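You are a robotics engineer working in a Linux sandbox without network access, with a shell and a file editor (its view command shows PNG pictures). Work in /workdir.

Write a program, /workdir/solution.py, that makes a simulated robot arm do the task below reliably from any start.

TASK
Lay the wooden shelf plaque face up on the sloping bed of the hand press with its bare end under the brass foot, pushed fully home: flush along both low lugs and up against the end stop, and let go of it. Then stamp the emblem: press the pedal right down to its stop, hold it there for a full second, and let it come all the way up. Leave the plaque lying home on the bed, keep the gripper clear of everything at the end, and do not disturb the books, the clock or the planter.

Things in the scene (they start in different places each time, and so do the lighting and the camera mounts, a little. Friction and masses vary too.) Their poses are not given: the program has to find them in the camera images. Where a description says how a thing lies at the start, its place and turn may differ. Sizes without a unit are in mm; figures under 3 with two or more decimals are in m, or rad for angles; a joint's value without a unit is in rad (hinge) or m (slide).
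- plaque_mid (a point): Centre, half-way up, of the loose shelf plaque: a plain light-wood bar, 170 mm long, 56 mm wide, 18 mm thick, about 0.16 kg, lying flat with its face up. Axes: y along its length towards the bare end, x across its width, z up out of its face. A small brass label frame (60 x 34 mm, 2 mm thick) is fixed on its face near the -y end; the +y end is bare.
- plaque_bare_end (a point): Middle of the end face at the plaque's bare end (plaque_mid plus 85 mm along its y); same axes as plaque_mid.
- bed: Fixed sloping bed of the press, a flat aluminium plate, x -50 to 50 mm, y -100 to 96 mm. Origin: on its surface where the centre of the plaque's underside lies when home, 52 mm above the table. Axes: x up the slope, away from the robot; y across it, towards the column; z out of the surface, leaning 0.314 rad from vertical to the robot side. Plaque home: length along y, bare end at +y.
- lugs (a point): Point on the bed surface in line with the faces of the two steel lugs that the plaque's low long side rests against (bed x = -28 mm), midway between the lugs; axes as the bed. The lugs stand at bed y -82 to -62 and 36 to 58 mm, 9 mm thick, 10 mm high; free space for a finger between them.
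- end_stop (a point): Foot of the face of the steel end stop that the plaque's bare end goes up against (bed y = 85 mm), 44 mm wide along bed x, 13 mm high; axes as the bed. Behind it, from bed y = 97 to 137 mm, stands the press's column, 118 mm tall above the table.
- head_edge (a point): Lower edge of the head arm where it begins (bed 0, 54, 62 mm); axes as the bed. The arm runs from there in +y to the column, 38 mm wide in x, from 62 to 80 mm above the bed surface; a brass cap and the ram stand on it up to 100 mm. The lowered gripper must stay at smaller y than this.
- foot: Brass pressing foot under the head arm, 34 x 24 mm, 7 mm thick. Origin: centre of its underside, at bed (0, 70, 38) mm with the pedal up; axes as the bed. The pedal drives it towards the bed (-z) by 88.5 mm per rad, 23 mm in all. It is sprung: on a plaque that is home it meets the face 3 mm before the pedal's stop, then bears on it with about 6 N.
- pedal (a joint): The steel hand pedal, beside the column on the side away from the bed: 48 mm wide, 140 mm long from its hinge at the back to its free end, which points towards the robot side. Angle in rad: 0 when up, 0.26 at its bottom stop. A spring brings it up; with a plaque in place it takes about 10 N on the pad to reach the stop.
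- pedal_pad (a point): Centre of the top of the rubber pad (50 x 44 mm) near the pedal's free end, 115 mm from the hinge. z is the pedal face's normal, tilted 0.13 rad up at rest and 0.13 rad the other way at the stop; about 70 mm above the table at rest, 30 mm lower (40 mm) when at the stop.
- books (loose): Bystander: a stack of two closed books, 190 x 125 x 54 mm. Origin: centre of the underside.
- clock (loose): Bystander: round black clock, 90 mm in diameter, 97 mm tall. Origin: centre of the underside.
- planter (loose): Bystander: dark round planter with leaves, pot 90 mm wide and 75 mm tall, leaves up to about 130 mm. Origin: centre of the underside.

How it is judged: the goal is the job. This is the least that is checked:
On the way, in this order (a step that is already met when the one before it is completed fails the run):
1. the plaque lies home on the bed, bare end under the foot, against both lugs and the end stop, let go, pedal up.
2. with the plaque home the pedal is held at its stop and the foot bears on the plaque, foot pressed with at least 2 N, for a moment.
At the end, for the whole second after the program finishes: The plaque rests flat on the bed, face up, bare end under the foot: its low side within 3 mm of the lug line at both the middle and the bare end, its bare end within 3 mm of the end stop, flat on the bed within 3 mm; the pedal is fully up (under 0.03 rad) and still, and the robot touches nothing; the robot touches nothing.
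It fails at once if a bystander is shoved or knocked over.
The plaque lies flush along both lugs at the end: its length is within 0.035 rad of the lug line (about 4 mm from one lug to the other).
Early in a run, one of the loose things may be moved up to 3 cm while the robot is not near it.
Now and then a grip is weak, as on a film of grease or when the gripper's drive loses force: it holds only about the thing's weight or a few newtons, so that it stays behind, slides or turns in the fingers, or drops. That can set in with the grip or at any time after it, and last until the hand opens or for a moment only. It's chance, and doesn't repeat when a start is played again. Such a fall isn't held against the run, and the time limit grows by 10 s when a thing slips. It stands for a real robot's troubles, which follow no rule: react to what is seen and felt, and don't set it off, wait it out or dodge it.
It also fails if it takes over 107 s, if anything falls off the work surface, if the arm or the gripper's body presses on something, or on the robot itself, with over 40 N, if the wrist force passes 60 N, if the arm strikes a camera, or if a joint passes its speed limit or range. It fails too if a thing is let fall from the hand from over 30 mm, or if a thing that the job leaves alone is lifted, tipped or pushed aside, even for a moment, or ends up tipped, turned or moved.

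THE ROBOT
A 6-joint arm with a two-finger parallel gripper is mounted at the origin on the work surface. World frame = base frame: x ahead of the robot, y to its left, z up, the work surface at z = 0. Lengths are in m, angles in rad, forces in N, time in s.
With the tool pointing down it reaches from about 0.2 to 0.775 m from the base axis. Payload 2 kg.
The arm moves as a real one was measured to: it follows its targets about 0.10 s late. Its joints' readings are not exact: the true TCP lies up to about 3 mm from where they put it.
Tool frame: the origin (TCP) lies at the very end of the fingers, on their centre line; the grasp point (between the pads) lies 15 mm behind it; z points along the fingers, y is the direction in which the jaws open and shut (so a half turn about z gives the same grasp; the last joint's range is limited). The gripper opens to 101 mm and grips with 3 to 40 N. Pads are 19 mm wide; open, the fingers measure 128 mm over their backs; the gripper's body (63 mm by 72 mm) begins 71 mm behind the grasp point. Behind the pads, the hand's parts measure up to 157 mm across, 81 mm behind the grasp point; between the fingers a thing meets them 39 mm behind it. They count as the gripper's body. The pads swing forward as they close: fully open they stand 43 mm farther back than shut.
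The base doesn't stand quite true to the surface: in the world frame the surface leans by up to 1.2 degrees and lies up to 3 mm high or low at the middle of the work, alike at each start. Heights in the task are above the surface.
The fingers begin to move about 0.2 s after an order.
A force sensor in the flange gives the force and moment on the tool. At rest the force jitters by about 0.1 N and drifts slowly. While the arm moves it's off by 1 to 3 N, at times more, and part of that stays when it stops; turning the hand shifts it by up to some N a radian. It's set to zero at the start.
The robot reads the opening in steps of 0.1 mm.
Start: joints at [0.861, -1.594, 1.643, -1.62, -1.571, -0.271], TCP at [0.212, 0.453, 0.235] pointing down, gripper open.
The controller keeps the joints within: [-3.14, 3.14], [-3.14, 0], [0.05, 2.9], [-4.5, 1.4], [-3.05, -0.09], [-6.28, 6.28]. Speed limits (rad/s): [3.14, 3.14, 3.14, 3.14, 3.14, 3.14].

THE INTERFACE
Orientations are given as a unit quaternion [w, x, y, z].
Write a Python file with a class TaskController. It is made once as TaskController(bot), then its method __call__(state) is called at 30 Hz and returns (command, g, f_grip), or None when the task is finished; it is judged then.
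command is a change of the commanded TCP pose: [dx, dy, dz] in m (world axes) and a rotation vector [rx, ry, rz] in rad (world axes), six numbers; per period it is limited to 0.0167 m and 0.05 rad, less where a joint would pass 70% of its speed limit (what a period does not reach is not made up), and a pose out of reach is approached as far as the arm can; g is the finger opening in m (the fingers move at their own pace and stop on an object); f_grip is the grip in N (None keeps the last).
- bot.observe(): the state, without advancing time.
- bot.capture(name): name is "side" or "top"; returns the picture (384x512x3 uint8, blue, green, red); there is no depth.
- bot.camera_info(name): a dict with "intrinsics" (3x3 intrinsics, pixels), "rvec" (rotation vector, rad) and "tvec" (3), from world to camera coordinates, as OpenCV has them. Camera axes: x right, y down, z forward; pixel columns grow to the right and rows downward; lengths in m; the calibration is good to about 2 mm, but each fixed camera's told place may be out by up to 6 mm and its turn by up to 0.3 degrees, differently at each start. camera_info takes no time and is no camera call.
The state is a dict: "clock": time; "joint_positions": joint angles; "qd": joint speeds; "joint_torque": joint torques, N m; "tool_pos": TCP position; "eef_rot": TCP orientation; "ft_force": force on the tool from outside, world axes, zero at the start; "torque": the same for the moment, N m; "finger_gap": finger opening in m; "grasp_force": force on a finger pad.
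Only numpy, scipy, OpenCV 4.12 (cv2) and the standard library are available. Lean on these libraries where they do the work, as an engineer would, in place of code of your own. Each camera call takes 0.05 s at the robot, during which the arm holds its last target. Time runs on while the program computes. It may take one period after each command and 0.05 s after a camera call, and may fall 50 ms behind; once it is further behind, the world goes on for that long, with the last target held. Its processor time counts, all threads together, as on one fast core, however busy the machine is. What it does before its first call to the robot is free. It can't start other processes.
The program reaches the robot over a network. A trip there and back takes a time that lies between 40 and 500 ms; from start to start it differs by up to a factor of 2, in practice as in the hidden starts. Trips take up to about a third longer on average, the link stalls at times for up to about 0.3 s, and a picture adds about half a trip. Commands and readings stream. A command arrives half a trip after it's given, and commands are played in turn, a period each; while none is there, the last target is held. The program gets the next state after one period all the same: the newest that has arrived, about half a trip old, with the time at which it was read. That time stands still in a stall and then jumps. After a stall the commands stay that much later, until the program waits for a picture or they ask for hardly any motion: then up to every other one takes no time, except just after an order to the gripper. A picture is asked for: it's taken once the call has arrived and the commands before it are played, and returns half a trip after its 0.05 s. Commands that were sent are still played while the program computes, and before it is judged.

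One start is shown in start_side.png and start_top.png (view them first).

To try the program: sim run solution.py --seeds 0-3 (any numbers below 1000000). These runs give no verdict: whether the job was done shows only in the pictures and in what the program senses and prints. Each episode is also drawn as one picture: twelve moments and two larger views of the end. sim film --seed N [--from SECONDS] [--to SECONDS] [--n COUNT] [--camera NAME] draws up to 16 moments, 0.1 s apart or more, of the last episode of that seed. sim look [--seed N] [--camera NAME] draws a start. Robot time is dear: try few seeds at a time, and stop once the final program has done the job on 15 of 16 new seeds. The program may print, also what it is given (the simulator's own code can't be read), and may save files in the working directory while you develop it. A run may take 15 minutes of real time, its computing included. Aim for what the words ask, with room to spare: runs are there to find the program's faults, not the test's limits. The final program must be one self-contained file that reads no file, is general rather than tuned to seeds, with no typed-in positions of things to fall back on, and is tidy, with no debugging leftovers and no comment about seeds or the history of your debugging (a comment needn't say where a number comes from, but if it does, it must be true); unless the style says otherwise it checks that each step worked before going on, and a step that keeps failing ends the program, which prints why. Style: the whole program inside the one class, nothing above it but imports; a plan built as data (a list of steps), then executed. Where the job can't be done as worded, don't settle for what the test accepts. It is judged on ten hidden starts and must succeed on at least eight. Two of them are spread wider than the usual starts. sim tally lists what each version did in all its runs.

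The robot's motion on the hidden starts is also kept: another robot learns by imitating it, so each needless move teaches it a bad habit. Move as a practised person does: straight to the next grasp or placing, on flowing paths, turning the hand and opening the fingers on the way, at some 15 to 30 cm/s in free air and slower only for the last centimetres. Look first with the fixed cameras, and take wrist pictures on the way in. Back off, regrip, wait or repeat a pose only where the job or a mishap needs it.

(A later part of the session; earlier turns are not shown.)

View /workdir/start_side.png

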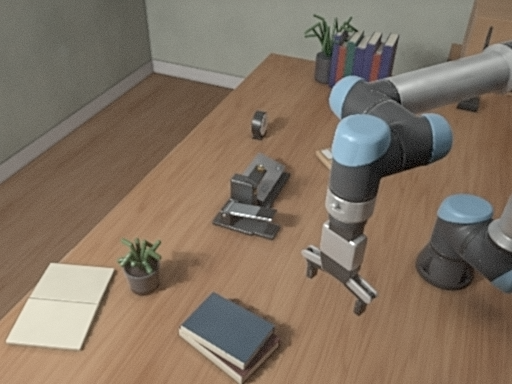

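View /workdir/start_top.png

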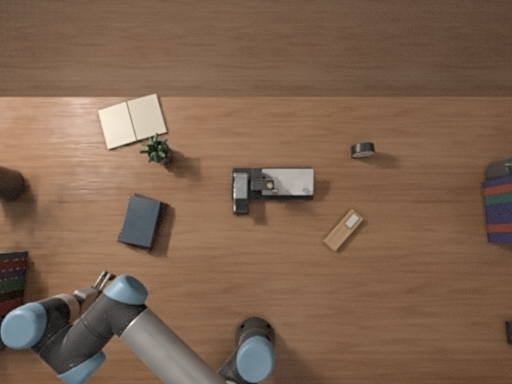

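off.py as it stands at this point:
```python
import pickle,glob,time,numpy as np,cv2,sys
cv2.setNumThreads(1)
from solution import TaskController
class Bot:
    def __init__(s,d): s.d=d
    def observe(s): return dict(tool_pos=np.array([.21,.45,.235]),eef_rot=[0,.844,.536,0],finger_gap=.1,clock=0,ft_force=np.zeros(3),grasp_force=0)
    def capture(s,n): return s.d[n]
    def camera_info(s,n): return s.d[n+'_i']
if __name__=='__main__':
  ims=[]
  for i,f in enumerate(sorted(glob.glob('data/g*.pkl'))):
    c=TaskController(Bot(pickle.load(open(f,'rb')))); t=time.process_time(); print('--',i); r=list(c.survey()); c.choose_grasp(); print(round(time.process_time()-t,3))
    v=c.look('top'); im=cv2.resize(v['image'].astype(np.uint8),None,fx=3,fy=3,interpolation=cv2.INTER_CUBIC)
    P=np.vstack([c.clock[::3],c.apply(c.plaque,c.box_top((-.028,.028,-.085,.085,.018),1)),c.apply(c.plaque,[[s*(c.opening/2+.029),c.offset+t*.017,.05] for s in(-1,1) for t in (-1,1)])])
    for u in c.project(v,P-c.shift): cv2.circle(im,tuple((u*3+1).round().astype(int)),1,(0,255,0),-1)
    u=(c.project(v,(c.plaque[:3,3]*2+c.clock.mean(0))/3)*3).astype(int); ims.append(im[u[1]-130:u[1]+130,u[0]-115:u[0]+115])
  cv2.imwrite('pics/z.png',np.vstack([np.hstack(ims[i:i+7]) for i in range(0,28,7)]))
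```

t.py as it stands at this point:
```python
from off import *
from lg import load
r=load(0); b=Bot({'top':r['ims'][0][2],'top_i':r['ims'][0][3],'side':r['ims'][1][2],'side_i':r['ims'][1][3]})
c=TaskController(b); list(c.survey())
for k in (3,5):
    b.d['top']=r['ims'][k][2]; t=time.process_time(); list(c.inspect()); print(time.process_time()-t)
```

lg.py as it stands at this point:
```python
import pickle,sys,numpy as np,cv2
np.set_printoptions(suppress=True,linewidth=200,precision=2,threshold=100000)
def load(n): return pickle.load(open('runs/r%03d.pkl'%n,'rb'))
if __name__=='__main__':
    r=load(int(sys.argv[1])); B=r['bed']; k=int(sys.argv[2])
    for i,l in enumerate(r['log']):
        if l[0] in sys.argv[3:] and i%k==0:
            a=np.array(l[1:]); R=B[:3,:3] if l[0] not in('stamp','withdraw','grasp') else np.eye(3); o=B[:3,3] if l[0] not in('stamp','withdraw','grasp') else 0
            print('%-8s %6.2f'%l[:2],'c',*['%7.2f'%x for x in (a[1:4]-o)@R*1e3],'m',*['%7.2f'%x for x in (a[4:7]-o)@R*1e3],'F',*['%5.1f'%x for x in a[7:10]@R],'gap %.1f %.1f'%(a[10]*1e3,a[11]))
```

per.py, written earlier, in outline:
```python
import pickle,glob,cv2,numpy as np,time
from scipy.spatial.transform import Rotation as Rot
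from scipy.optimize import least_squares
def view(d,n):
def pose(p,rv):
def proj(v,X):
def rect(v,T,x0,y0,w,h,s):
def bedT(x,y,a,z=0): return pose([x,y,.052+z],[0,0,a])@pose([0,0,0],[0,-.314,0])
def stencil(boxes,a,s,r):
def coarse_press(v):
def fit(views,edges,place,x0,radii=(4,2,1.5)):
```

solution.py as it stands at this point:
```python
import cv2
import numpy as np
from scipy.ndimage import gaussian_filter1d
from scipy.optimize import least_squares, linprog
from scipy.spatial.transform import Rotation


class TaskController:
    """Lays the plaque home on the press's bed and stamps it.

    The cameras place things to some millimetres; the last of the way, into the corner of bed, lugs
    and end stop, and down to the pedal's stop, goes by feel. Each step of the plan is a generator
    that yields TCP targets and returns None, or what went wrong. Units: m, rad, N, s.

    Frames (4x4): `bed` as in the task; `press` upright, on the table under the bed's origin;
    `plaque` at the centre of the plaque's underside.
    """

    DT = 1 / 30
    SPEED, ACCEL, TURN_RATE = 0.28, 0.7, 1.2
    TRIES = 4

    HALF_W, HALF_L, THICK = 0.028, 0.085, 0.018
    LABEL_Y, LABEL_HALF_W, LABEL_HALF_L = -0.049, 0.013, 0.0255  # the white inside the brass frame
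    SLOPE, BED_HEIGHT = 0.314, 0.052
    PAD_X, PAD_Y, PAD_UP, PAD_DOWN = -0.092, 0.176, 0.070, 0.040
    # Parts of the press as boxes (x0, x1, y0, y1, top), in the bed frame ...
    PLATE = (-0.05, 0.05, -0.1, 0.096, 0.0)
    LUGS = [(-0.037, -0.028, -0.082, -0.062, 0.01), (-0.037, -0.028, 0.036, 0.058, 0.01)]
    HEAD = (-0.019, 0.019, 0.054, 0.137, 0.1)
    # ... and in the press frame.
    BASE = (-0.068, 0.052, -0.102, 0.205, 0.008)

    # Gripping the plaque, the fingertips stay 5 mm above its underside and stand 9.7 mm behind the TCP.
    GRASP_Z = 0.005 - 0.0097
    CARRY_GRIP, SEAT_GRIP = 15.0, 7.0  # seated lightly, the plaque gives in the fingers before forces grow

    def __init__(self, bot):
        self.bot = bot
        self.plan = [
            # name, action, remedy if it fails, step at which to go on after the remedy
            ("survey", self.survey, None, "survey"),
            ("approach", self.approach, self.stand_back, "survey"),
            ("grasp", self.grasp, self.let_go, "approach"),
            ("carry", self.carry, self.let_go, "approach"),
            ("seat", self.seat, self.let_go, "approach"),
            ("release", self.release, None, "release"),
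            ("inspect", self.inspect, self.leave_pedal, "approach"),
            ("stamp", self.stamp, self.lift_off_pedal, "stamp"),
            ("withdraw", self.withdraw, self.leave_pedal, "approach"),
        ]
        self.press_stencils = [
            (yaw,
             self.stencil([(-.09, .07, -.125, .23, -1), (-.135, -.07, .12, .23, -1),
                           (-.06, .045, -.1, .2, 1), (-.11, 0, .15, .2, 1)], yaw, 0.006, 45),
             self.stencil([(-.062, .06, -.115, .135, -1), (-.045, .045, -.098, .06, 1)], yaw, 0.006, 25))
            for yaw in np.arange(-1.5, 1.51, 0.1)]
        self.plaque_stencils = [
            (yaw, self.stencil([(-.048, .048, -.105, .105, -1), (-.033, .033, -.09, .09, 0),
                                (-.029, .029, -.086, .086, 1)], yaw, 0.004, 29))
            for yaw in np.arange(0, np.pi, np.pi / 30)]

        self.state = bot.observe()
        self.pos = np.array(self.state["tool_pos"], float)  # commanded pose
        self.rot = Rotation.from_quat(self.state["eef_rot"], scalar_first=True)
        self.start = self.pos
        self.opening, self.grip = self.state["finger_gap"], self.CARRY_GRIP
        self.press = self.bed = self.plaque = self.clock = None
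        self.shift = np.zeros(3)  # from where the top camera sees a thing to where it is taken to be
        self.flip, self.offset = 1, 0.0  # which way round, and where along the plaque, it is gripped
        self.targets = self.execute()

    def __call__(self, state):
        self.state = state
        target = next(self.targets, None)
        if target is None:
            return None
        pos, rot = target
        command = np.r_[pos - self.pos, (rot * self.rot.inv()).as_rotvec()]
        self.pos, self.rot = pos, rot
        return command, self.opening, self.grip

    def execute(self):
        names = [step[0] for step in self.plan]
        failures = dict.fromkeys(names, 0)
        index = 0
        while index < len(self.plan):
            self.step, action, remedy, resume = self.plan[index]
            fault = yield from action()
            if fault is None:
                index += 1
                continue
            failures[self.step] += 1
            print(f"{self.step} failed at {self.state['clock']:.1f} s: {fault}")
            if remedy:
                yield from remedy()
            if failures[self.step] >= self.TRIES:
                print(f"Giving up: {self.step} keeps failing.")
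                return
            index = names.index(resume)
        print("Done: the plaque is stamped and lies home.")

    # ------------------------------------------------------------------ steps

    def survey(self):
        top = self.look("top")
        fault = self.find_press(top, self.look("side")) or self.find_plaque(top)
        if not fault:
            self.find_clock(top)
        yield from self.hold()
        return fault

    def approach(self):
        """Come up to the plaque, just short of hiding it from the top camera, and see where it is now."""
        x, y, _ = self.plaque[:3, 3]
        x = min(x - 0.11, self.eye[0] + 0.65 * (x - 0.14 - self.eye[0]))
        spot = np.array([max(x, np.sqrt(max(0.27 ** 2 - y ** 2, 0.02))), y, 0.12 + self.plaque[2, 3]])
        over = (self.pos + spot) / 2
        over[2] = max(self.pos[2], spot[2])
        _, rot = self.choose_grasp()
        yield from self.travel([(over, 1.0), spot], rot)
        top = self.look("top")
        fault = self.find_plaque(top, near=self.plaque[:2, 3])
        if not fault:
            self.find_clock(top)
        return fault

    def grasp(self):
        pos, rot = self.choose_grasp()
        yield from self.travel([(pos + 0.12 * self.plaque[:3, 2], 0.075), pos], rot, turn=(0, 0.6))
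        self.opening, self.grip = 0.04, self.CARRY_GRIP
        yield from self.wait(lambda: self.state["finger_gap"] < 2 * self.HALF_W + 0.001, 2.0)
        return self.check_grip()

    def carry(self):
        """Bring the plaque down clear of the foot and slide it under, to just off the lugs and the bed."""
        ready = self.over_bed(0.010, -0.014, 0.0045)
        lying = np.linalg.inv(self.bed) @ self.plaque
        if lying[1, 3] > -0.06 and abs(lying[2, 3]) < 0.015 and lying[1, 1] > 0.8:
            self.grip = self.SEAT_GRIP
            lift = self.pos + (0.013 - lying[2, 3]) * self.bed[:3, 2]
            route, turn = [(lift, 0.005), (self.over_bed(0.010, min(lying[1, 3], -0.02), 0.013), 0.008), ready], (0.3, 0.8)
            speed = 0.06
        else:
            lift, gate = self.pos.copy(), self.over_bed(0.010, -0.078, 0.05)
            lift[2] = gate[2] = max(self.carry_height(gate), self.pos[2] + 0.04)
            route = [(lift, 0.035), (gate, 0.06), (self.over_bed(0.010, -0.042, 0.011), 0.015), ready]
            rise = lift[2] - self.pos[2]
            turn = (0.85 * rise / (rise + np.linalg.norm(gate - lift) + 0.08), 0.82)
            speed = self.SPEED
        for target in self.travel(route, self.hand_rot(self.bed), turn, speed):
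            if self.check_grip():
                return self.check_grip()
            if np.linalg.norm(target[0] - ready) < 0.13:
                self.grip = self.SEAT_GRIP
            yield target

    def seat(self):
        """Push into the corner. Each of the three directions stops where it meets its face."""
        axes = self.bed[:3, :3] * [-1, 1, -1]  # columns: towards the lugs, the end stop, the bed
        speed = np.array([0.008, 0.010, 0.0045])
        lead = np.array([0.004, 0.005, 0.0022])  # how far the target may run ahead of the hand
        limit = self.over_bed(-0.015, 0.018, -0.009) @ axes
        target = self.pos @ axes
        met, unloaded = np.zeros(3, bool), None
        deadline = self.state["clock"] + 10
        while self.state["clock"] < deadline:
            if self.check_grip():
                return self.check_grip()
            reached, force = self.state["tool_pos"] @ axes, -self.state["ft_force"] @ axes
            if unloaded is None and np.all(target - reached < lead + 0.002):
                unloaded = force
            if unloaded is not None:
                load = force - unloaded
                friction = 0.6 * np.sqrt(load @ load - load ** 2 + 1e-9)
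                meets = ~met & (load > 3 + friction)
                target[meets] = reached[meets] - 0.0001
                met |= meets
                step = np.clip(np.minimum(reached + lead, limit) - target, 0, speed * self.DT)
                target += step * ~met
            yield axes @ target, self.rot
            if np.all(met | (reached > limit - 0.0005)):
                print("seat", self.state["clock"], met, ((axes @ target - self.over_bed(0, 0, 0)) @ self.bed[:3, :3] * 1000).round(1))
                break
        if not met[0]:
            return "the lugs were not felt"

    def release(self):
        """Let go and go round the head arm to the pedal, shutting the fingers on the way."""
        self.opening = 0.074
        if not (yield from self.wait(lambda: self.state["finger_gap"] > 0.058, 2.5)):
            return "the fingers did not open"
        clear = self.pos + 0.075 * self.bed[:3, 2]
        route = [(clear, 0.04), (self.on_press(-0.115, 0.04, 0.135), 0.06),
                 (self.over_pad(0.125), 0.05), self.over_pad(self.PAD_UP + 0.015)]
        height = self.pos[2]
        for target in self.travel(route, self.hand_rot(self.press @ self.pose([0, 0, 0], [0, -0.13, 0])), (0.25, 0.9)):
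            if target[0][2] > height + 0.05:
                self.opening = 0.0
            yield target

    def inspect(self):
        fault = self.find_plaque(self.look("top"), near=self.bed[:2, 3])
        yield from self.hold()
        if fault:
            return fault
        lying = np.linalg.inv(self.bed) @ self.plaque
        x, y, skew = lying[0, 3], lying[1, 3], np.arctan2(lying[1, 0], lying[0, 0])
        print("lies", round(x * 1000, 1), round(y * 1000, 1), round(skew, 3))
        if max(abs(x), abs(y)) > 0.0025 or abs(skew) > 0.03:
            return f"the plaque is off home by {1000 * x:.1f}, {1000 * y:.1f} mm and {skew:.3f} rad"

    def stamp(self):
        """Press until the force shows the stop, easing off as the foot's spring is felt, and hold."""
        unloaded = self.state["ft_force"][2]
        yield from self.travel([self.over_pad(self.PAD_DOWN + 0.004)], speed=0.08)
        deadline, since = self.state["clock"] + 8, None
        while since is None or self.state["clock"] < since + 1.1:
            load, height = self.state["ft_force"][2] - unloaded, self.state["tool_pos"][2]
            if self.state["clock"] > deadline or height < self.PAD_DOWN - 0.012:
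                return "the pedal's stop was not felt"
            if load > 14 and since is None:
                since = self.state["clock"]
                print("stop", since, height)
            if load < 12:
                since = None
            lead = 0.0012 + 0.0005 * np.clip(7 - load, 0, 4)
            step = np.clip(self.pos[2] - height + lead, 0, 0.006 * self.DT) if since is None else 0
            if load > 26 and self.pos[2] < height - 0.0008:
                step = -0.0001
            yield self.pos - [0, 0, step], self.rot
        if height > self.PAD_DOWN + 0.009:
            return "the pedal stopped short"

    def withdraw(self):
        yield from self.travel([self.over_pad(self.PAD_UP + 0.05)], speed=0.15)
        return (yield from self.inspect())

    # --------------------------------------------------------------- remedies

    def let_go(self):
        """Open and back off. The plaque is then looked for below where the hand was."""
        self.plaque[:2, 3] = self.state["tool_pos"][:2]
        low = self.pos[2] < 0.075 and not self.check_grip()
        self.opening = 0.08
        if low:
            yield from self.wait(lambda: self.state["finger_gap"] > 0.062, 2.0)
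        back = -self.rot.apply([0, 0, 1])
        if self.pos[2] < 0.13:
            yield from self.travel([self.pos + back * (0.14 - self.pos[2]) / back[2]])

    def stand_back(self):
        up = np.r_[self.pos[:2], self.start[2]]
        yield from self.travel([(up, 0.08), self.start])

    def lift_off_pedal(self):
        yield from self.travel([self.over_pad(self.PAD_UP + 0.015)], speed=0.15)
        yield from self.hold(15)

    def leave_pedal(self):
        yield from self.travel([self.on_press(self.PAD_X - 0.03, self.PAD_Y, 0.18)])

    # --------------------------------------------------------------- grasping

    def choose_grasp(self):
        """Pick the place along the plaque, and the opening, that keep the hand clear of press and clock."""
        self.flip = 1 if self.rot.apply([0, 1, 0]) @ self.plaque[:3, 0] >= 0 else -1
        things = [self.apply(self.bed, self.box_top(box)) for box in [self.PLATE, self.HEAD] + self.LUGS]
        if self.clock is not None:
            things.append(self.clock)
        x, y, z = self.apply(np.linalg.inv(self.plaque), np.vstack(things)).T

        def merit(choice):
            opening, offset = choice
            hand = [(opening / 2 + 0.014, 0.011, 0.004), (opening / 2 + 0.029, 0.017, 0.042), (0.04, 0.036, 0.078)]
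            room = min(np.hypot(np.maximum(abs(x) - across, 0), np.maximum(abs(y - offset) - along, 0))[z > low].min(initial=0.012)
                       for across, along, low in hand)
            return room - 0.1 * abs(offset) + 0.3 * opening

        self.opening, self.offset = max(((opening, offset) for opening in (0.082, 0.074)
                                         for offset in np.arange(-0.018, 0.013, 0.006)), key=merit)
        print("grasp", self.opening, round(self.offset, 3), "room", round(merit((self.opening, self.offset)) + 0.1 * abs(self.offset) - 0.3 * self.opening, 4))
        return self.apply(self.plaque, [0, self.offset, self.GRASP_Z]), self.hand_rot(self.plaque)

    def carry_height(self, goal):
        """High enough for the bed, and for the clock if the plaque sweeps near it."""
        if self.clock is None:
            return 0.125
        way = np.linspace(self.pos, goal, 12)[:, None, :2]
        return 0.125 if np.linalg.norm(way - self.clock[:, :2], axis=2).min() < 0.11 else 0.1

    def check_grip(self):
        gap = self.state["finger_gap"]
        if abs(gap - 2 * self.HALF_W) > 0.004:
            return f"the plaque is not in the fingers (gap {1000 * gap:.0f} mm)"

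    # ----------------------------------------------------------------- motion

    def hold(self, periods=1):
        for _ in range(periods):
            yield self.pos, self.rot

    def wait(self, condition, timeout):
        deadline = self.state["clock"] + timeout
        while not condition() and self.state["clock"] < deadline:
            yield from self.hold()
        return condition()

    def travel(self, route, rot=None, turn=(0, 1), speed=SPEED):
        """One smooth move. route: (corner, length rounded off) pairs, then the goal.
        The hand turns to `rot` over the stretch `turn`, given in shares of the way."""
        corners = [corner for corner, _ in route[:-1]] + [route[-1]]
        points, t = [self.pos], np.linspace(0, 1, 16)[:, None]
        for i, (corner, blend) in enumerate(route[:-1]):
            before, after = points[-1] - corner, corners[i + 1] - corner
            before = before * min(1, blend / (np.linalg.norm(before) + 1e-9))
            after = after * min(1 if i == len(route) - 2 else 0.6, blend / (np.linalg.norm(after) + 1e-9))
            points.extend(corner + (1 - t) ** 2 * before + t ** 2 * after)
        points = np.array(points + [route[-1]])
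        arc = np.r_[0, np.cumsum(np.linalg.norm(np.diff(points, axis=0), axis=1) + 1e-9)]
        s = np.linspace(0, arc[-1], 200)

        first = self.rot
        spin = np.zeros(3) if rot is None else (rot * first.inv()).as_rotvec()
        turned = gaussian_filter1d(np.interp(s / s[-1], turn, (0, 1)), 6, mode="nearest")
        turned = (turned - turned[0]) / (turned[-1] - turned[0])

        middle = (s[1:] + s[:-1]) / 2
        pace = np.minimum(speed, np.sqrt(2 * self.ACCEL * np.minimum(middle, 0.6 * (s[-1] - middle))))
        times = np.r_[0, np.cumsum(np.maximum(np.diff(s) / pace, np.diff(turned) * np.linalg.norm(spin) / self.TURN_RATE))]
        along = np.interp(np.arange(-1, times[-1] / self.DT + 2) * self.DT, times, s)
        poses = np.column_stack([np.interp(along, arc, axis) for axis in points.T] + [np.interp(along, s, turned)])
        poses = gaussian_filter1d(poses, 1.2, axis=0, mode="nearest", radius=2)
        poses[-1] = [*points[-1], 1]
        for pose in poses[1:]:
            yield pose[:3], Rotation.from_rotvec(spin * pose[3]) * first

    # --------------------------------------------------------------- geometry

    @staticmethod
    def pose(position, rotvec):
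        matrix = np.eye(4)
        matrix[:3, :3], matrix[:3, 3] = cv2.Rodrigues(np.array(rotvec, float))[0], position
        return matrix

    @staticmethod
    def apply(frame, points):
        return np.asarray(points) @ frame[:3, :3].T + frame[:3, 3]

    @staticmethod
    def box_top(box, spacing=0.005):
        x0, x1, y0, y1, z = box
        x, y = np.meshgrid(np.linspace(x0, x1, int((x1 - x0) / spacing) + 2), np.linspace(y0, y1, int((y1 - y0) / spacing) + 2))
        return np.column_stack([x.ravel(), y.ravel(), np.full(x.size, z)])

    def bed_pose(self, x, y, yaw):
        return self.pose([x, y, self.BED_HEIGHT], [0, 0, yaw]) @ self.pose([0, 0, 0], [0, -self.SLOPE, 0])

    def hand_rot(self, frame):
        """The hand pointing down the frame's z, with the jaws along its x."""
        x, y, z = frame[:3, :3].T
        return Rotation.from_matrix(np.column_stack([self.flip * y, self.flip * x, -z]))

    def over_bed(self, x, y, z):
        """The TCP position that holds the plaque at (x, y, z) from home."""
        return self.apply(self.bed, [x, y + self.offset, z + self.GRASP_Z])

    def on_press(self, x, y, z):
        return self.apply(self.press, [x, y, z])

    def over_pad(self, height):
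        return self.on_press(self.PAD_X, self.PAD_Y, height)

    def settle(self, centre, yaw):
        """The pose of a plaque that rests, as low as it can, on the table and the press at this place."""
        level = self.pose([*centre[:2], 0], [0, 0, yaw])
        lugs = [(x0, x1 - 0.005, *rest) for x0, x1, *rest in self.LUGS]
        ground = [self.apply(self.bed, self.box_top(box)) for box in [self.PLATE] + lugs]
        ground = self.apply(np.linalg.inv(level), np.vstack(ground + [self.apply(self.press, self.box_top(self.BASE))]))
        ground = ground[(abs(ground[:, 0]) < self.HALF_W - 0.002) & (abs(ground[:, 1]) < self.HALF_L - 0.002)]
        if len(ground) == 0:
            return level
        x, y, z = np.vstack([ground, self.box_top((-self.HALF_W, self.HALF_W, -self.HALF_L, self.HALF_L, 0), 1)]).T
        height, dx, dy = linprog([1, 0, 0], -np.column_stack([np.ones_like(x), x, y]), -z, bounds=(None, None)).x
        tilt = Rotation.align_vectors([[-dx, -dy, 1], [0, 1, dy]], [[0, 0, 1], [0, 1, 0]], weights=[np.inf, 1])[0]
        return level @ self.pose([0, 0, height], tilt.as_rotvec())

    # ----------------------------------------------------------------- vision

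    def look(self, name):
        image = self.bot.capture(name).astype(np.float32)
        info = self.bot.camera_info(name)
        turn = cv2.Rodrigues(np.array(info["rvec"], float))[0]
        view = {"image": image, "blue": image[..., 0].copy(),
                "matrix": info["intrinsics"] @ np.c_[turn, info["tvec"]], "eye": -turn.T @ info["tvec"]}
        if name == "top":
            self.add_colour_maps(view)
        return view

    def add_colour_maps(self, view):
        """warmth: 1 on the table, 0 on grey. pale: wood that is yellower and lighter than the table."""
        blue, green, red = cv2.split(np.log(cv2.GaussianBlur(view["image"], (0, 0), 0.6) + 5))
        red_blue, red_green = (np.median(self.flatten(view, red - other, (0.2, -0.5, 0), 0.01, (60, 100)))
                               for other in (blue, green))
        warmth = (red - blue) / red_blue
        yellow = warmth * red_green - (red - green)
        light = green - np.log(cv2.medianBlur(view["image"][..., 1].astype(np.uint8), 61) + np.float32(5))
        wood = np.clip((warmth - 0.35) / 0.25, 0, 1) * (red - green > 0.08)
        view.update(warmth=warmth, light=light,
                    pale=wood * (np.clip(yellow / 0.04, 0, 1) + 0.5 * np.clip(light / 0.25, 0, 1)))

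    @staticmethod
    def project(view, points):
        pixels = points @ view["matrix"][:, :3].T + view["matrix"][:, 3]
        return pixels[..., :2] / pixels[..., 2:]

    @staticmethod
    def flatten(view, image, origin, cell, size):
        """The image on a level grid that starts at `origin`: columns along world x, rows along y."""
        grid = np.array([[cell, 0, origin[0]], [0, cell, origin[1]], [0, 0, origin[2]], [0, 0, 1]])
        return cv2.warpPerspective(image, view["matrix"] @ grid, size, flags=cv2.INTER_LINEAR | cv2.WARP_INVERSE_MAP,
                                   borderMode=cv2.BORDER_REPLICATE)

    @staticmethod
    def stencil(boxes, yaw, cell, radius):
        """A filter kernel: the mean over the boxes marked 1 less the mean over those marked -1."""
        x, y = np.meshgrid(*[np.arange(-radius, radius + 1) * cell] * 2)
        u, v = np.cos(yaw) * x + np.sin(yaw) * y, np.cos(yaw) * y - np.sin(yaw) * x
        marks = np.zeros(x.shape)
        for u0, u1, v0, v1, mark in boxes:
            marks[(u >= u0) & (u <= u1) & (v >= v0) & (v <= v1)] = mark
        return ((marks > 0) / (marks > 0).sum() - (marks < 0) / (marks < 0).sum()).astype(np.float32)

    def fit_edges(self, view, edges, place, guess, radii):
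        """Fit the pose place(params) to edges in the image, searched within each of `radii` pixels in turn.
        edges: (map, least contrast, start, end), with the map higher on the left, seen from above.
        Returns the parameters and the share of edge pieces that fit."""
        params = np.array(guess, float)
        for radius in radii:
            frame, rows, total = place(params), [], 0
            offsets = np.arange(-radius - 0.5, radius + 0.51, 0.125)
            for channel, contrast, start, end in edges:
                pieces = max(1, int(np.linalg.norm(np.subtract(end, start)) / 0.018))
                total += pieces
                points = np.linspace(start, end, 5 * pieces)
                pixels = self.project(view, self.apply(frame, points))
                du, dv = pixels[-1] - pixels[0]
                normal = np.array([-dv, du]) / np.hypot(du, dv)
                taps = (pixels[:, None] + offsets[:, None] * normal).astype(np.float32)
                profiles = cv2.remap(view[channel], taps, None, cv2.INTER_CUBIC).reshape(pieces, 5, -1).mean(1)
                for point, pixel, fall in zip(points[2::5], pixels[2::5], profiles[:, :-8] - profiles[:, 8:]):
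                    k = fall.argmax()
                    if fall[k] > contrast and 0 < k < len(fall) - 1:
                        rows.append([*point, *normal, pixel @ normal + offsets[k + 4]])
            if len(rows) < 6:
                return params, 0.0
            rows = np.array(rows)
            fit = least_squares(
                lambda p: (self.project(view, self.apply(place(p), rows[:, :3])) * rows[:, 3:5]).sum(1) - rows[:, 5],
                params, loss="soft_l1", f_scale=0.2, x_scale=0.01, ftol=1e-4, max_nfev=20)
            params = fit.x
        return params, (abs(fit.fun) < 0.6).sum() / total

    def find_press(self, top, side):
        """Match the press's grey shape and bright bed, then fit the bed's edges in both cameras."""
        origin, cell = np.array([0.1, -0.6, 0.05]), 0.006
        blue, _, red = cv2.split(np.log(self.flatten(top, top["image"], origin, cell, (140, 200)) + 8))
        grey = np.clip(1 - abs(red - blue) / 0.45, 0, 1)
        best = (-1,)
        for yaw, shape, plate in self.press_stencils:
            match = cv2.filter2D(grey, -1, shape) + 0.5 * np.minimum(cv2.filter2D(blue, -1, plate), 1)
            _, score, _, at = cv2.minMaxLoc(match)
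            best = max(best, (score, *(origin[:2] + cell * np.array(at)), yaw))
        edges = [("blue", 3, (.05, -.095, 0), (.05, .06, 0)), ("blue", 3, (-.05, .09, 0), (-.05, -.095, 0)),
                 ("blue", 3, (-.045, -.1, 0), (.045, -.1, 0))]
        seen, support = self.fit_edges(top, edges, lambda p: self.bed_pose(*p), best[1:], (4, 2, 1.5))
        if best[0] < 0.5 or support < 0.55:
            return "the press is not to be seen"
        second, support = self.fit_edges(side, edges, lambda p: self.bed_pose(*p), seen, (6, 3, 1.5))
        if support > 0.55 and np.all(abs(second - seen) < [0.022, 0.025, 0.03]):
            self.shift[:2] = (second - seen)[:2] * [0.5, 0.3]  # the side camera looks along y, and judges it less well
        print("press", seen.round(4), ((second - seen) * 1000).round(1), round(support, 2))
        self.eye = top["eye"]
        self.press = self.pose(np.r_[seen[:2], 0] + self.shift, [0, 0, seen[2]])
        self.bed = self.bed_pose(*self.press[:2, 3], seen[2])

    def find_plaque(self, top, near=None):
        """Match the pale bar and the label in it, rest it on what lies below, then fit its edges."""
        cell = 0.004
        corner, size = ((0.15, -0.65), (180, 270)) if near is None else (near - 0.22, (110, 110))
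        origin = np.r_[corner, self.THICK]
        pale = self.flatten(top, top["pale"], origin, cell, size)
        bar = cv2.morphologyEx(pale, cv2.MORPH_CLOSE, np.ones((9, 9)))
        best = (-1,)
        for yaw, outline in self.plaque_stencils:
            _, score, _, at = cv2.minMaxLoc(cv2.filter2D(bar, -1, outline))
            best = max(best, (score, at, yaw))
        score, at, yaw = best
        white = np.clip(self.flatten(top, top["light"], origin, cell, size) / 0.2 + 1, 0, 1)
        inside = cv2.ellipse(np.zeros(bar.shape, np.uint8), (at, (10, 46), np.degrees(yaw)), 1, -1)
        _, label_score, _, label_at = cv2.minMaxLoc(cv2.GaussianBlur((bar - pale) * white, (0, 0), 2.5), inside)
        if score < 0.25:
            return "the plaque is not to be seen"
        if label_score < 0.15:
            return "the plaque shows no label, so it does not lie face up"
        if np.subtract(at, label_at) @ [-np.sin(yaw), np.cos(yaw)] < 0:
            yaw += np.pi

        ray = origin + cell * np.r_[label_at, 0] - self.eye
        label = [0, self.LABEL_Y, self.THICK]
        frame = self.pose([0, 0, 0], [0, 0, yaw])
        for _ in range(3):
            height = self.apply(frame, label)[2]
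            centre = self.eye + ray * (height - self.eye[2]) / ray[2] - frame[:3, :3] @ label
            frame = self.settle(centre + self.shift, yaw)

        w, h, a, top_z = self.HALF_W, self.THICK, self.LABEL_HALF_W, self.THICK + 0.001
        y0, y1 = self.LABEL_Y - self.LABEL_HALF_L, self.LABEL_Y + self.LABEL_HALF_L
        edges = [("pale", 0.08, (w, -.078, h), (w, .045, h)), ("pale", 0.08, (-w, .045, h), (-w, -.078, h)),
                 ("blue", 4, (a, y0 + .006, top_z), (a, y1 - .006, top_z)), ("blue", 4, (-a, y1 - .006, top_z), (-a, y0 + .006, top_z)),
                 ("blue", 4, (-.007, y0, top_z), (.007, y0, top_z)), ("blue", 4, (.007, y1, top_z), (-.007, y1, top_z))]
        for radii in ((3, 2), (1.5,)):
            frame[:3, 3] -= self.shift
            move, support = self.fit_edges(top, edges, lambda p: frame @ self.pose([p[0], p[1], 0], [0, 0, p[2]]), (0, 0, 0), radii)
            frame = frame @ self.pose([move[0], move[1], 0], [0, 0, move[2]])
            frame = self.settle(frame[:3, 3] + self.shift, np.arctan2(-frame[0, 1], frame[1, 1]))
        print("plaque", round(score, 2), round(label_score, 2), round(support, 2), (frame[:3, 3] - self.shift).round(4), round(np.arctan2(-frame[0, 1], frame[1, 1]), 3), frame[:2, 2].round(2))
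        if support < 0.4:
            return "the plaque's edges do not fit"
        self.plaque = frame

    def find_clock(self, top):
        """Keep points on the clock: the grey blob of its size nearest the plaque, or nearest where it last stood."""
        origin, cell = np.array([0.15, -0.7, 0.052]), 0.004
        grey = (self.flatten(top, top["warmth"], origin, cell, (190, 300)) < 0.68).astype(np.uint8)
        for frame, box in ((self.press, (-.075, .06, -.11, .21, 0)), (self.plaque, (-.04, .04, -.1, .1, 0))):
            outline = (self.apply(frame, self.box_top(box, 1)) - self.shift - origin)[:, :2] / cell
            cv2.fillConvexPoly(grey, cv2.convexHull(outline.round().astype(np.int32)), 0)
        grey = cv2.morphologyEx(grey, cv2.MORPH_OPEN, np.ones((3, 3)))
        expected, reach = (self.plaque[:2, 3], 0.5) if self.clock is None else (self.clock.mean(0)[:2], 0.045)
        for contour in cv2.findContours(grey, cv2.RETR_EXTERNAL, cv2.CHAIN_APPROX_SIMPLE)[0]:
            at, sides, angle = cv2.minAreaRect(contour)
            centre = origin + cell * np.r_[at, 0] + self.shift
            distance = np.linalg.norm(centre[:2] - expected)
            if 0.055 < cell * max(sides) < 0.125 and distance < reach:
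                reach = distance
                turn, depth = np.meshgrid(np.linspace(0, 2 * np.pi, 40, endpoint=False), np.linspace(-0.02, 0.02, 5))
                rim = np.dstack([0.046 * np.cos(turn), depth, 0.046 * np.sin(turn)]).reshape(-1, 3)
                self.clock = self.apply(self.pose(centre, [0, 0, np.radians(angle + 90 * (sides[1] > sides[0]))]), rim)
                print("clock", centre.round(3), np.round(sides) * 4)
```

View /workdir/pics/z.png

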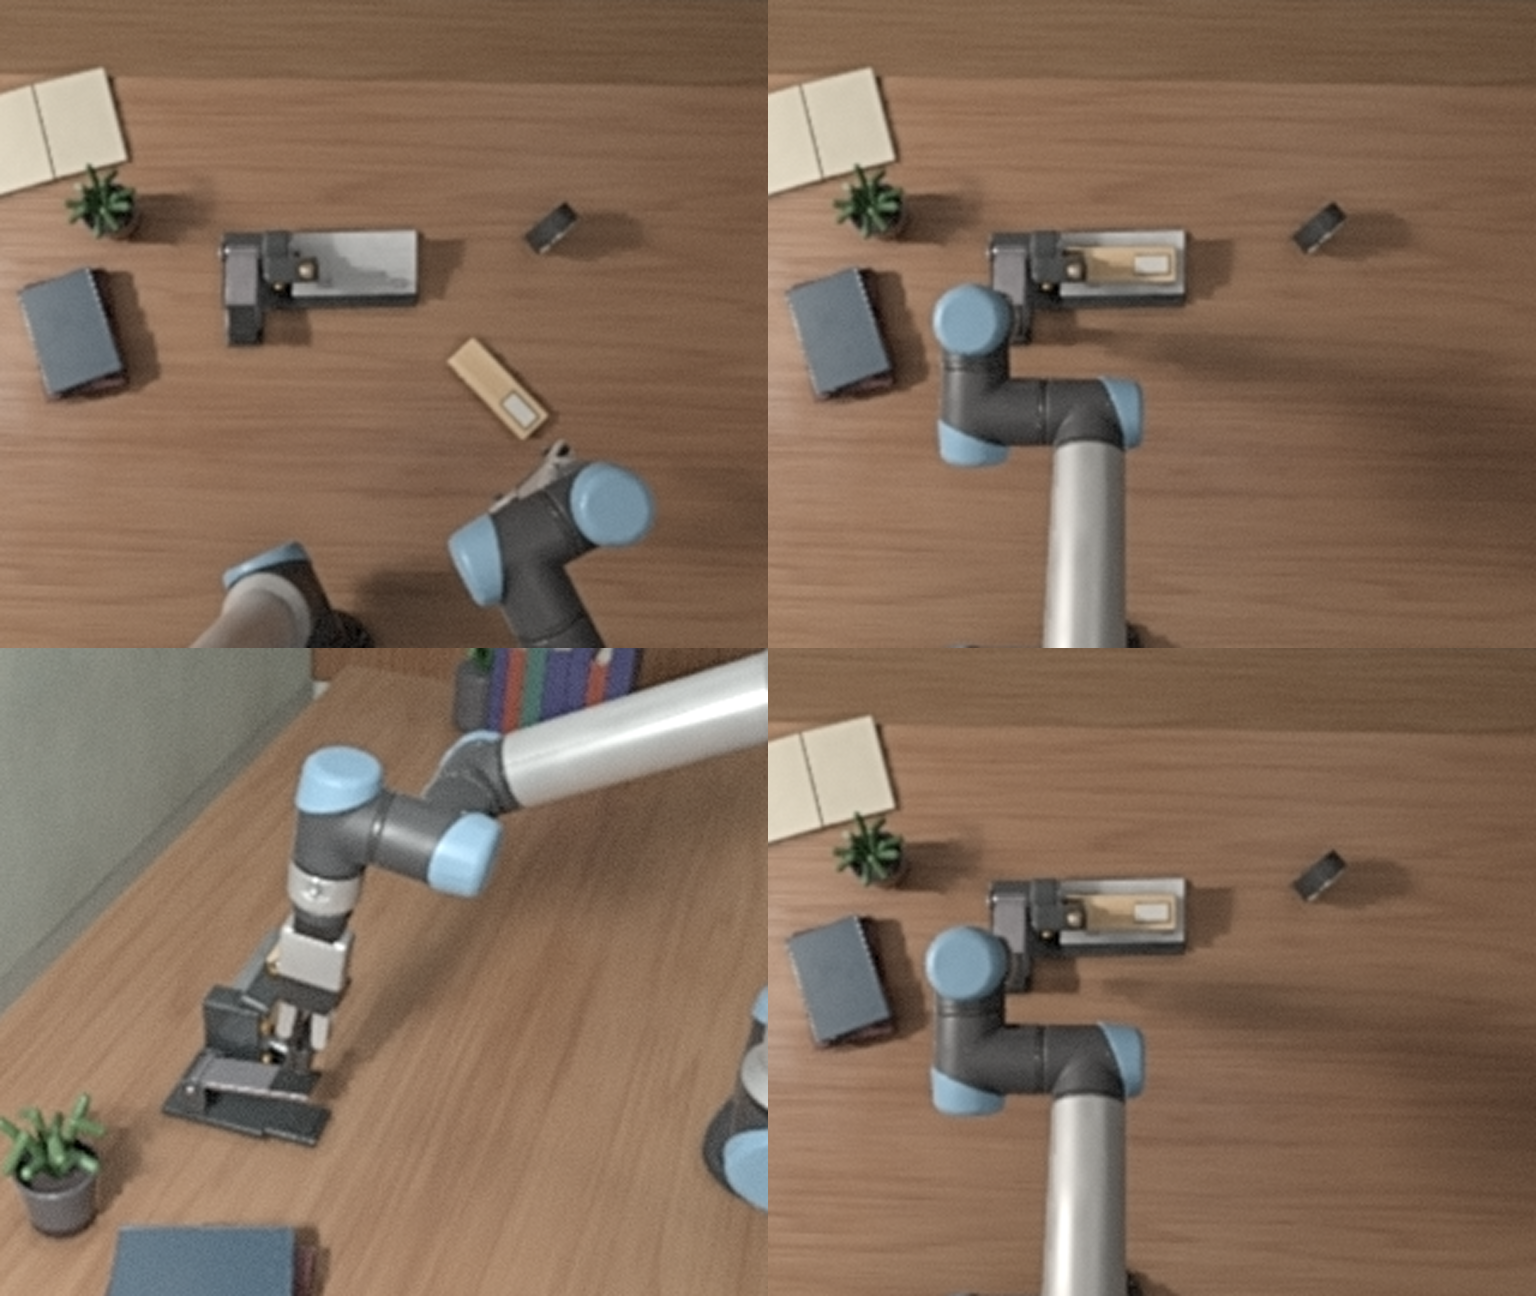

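```bash
cd /workdir; python3 - <<'E'
s=open('solution.py').read()
def rep(a,b):
    global s
    assert s.count(a)==1,a
    s=s.replace(a,b)
rep("(bar - pale) * white, (0, 0), 2.5)","(bar - pale) * white, (0, 0), 4.5)")
rep("label_score < 0.15","label_score < 0.1")
a=s.index("        w, h, a, top_z ="); b=s.index("        for radii in ((3, 2)")
s=s[:a]+'''        # In blue, the plaque's face is lighter than the table, and all of it is darker than the bed.
        w, a, h = self.HALF_W, self.LABEL_HALF_W, self.THICK + 0.001
        y0, y1 = self.LABEL_Y - self.LABEL_HALF_L, self.LABEL_Y + self.LABEL_HALF_L
        edges = [((a, y0 + .006, h), (a, y1 - .006, h)), ((-a, y1 - .006, h), (-a, y0 + .006, h)),
                 ((-.007, y0, h), (.007, y0, h)), ((.007, y1, h), (-.007, y1, h))]
        for side in (1, -1):
            if frame[2, 3] < 0.035:
                edges.append(((side * w, -side * .08, self.THICK), (side * w, side * .08, self.THICK)))
            else:
                z = 0 if side * ray @ frame[:3, 0] < 0 else self.THICK
                edges.append(((side * w, -.02 + side * .06, z), (side * w, -.02 - side * .06, z)))
'''+s[b:]
rep("((3, 2), (1.5,))","((2.5, 1.5), (1.25,))")
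rep("for channel, contrast, start, end in edges","for start, end in edges")
rep("view[channel], taps",'view["blue"], taps')
rep("fall[k] > contrast","fall[k] > 3")
rep("edges: (map, least contrast, start, end), with the map higher on the left, seen from above.","edges: (start, end), bluer on their left as seen from above.")
rep('''[("blue", 3, (.05, -.095, 0), (.05, .06, 0)), ("blue", 3, (-.05, .09, 0), (-.05, -.095, 0)),
                 ("blue", 3, (-.045, -.1, 0), (.045, -.1, 0))]''','''[((.05, -.095, 0), (.05, .06, 0)), ((-.05, .09, 0), (-.05, -.095, 0)), ((-.045, -.1, 0), (.045, -.1, 0))]''')
rep("((self.press, (-.075, .06, -.11, .21, 0)), (self.plaque, (-.04, .04, -.1, .1, 0)))","((self.press, (-.075, .06, -.11, .22, 0)), (self.press, (-.14, 0, .13, .22, 0)),\n                           (self.plaque, (-.04, .04, -.1, .1, 0)))")
rep("< 0.68)","< 0.74)"); rep("0.055 < cell","0.048 < cell")
open('solution.py','w').write(s)
E
python3 off.py | grep -v press | paste -sd' ' | sed 's/-- /\n/g'; python3 t.py
```

View /workdir/pics/z.png

```text

0 plaque 0.78 0.48 1.0 [ 0.5285 -0.2386  0.    ] 0.617 [0. 0.] clock [ 0.668 -0.4    0.052] [48. 80.] grasp 0.082 0.0 room 0.012 0.408 
1 plaque 1.04 0.68 1.0 [ 0.4352 -0.3642  0.    ] -0.429 [0. 0.] clock [ 0.693 -0.401  0.052] [48. 76.] grasp 0.082 0.0 room 0.012 0.352 
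2 plaque 0.87 0.47 1.0 [ 0.4211 -0.1916  0.    ] -0.684 [0. 0.] clock [ 0.673 -0.366  0.052] [48. 72.] grasp 0.082 0.0 room 0.012 0.315 
3 plaque 1.0 0.56 1.0 [ 0.4037 -0.2576  0.    ] -0.792 [0. 0.] clock [ 0.679 -0.347  0.052] [48. 80.] grasp 0.082 0.0 room 0.012 0.337 
4 plaque 0.98 0.54 1.0 [ 0.4555 -0.3184  0.    ] -0.314 [0. 0.] clock [ 0.676 -0.357  0.052] [52. 84.] grasp 0.082 0.0 room 0.012 0.346 
5 plaque 1.04 0.52 1.0 [ 0.405  -0.3367  0.    ] -1.023 [0. 0.] clock [ 0.636 -0.344  0.052] [52. 80.] grasp 0.082 0.0 room 0.012 0.336 
6 plaque 0.71 0.37 0.91 [ 0.5593 -0.2918  0.    ] -0.47 [0. 0.] clock [ 0.637 -0.382  0.052] [40. 64.] grasp 0.082 0.012 room 0.0075 0.341 
7 plaque 1.16 0.64 1.0 [ 0.4344 -0.2808  0.    ] 0.429 [0. 0.] clock [ 0.65  -0.368  0.052] [48. 80.] grasp 0.082 0.0 room 0.012 0.342 
8 plaque 0.82 0.5 1.0 [ 0.4312 -0.3383  0.    ] -0.558 [0. 0.] clock [ 0.652 -0.357  0.052] [44. 76.] grasp 0.082 0.0 room 0.012 0.38 
9 plaque 0.86 0.46 1.0 [ 0.4085 -0.3529  0.    ] -0.41 [0. 0.] clock [ 0.674 -0.365  0.052] [48. 84.] grasp 0.082 0.0 room 0.012 0.399 
10 plaque 0.72 0.39 1.0 [ 0.5763 -0.2238  0.    ] 0.935 [0. 0.] clock [ 0.662 -0.368  0.052] [48. 72.] grasp 0.082 0.0 room 0.012 0.4 
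11 plaque 0.96 0.51 1.0 [ 0.4081 -0.393   0.    ] 0.557 [0. 0.] clock [ 0.648 -0.374  0.052] [48. 72.] grasp 0.082 0.0 room 0.012 0.41 
12 plaque 0.94 0.52 0.91 [ 0.5383 -0.2932  0.    ] -0.323 [0. 0.] clock [ 0.624 -0.367  0.052] [68. 56.] grasp 0.074 0.0 room 0.0029 0.388 
13 plaque 1.11 0.54 1.0 [ 0.4741 -0.1502  0.    ] -0.909 [0. 0.] clock [ 0.66  -0.375  0.052] [68. 48.] grasp 0.082 0.0 room 0.012 0.399 
14 plaque 0.89 0.56 1.0 [ 0.3505 -0.3868  0.    ] 0.364 [0. 0.] clock [ 0.706 -0.356  0.052] [52. 72.] grasp 0.082 0.0 room 0.012 0.411 
15 plaque 1.09 0.57 1.0 [ 0.5204 -0.2736  0.    ] -0.204 [0. 0.] clock [ 0.65  -0.347  0.052] [44. 64.] grasp 0.082 0.0 room 0.012 0.414 
16 plaque 0.9 0.59 1.0 [ 0.3697 -0.3872  0.    ] 0.654 [0. 0.] clock [ 0.619 -0.359  0.052] [52. 76.] grasp 0.082 0.0 room 0.012 0.403 
17 plaque 1.01 0.53 1.0 [ 0.4897 -0.3399  0.    ] 0.069 [0. 0.] clock [ 0.66  -0.349  0.052] [76. 52.] grasp 0.082 0.0 room 0.012 0.372 
18 plaque 0.88 0.44 0.91 [ 0.5037 -0.2761  0.    ] 0.128 [0. 0.] clock [ 0.695 -0.368  0.052] [48. 72.] grasp 0.082 0.0 room 0.012 0.351 
19 plaque 0.86 0.38 1.0 [ 0.4094 -0.3307  0.    ] 0.03 [0. 0.] clock [ 0.654 -0.379  0.052] [52. 72.] grasp 0.082 0.0 room 0.012 0.356 
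20 plaque 1.02 0.53 1.0 [ 0.4887 -0.3303  0.    ] 0.94 [0. 0.] clock [ 0.634 -0.414  0.052] [40. 64.] grasp 0.082 0.0 room 0.012 0.376 
21 plaque 0.78 0.45 1.0 [ 0.4612 -0.2013  0.    ] -0.536 [0. 0.] clock [ 0.66  -0.375  0.052] [44. 72.] grasp 0.082 0.0 room 0.012 0.343 
22 plaque 1.13 0.68 1.0 [ 0.542  -0.3421  0.    ] -0.452 [0. 0.] clock [ 0.673 -0.365  0.052] [44. 72.] grasp 0.082 0.0 room 0.012 0.325 
23 plaque 1.18 0.68 0.91 [ 0.5118 -0.2542  0.    ] 0.746 [0. 0.] clock [ 0.673 -0.389  0.052] [44. 80.] grasp 0.082 0.0 room 0.012 0.319 
24 plaque 0.98 0.54 1.0 [ 0.3454 -0.2465  0.    ] -0.64 [0. 0.] clock [ 0.72  -0.383  0.052] [48. 80.] grasp 0.082 0.0 room 0.012 0.328 
25 plaque 0.72 0.37 1.0 [ 0.4259 -0.3135  0.    ] 0.337 [0. 0.] clock [ 0.674 -0.355  0.052] [48. 56.] grasp 0.082 0.0 room 0.012 0.304 
26 plaque 0.79 0.43 1.0 [ 0.3928 -0.2572  0.    ] -0.762 [0. 0.] clock [ 0.66  -0.365  0.052] [48. 72.] grasp 0.082 0.0 room 0.012 0.311 
27 plaque 1.05 0.65 0.91 [ 0.5186 -0.3832  0.    ] -0.406 [0. 0.] clock [ 0.708 -0.324  0.052] [48. 84.] grasp 0.082 0.0 room 0.012 0.304
press [ 0.62 -0.03  0.04] [ 0.6 -1.5 15.3] 0.7
plaque 1.0 0.56 1.0 [ 0.4  -0.26  0.  ] -0.792 [0. 0.]
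clock [ 0.68 -0.35  0.05] [48. 80.]
plaque 0.92 0.47 0.44 [ 0.62 -0.03  0.05] -0.008 [-0.31 -0.01]
lies 4.3 2.5 -0.052
0.08753474799999994
plaque 0.92 0.48 0.44 [ 0.62 -0.03  0.05] -0.014 [-0.31 -0.01]
lies 4.5 2.2 -0.058
0.09892962800000005
```

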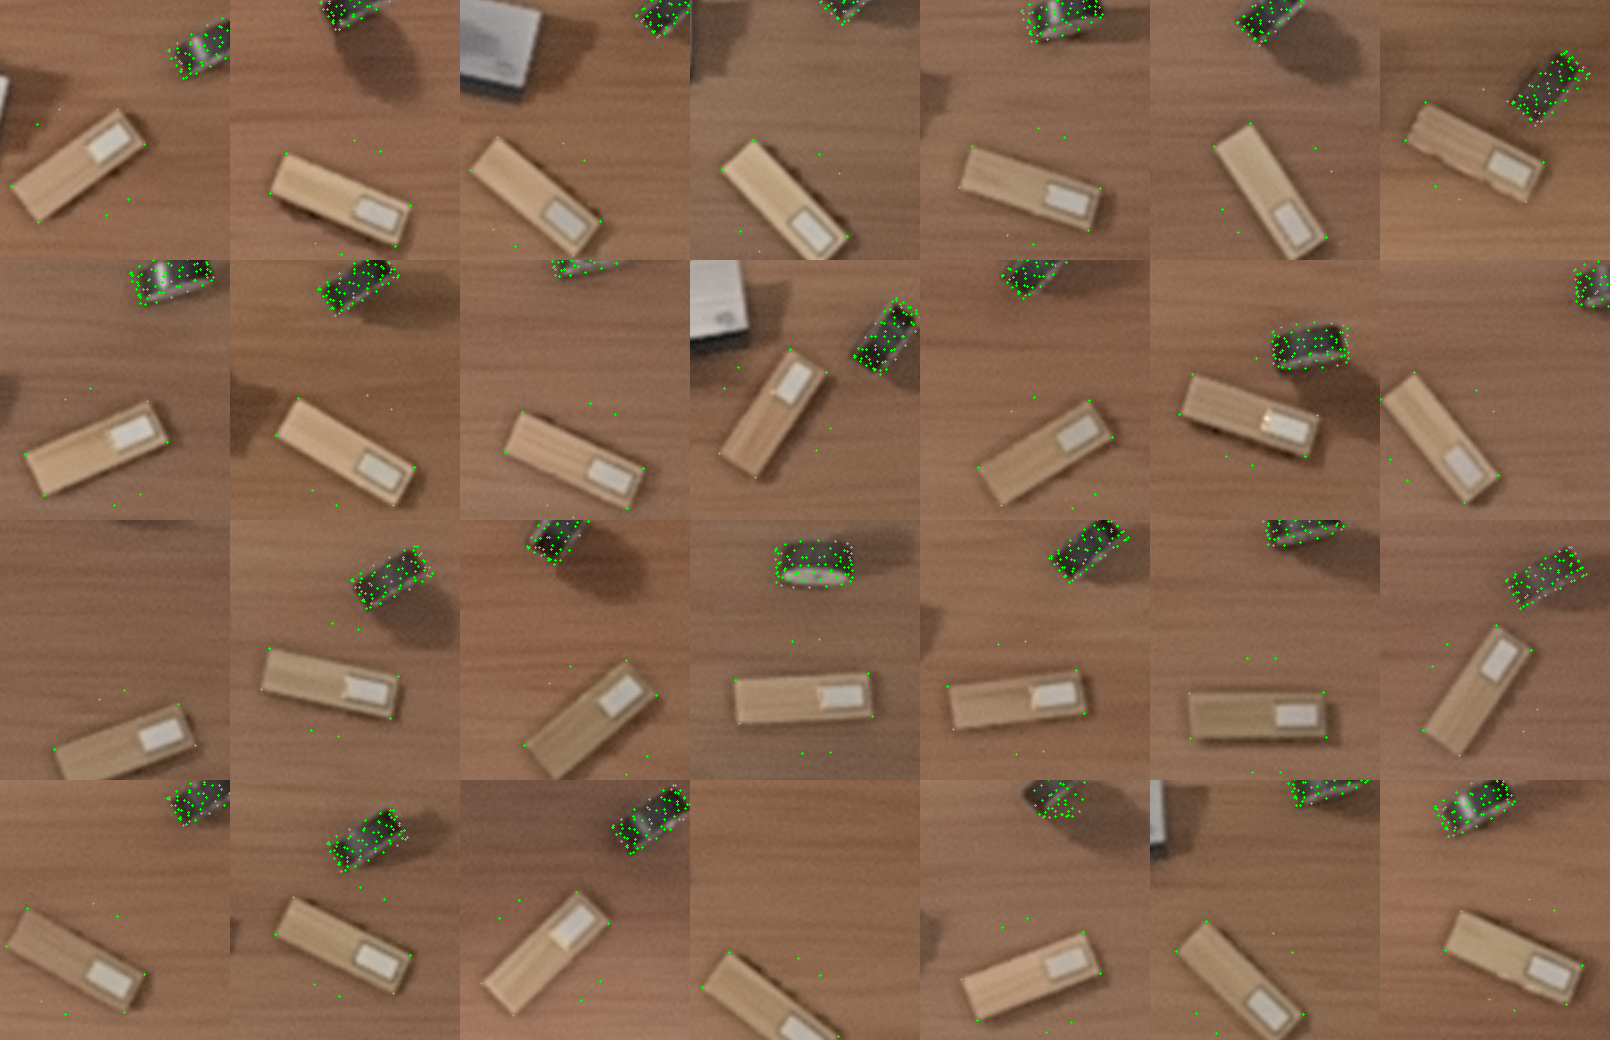

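```bash
cd /workdir; cat > t2.py <<'E'
from off import *
from lg import load
from per import rect
out=[]
for n in map(int,sys.argv[1:]):
  r=load(n); b=Bot({'top':r['ims'][0][2],'top_i':r['ims'][0][3],'side':r['ims'][1][2],'side_i':r['ims'][1][3]})
  c=TaskController(b); list(c.survey()); b.d['top']=[i for i in r['ims'] if i[1]=='top'][-1][2]; v=c.look('top')
  T=c.bed@c.pose([0,0,.018],[0,0,0]); T[:3,3]-=c.shift
  A=rect(dict(img=v['image'],P=v['matrix']),T,-.07,-.12,420,660,1/3000); Bq=np.dstack([A[...,0]]*3)
  for I in (A,Bq):
    for x,y in [(a,b) for a in(-.028,.028) for b in (-.085,-.04,0,.04)]+[(a,b) for a in(-.013,.013) for b in (-.0745,-.0235)]: cv2.circle(I,(round((x+.07)*3000),round((y+.12)*3000)),2,(0,255,0),-1)
  out.append(np.vstack([A,Bq]))
cv2.imwrite('pics/z.png',np.hstack(out).astype(np.uint8))
E
python3 t2.py 0
```

View /workdir/pics/z.png

```text
press [ 0.615 -0.031  0.042] [ 0.6 -1.5 15.3] 0.7
plaque 1.0 0.56 1.0 [ 0.404 -0.258  0.   ] -0.792 [0. 0.]
clock [ 0.679 -0.347  0.052] [48. 80.]
```

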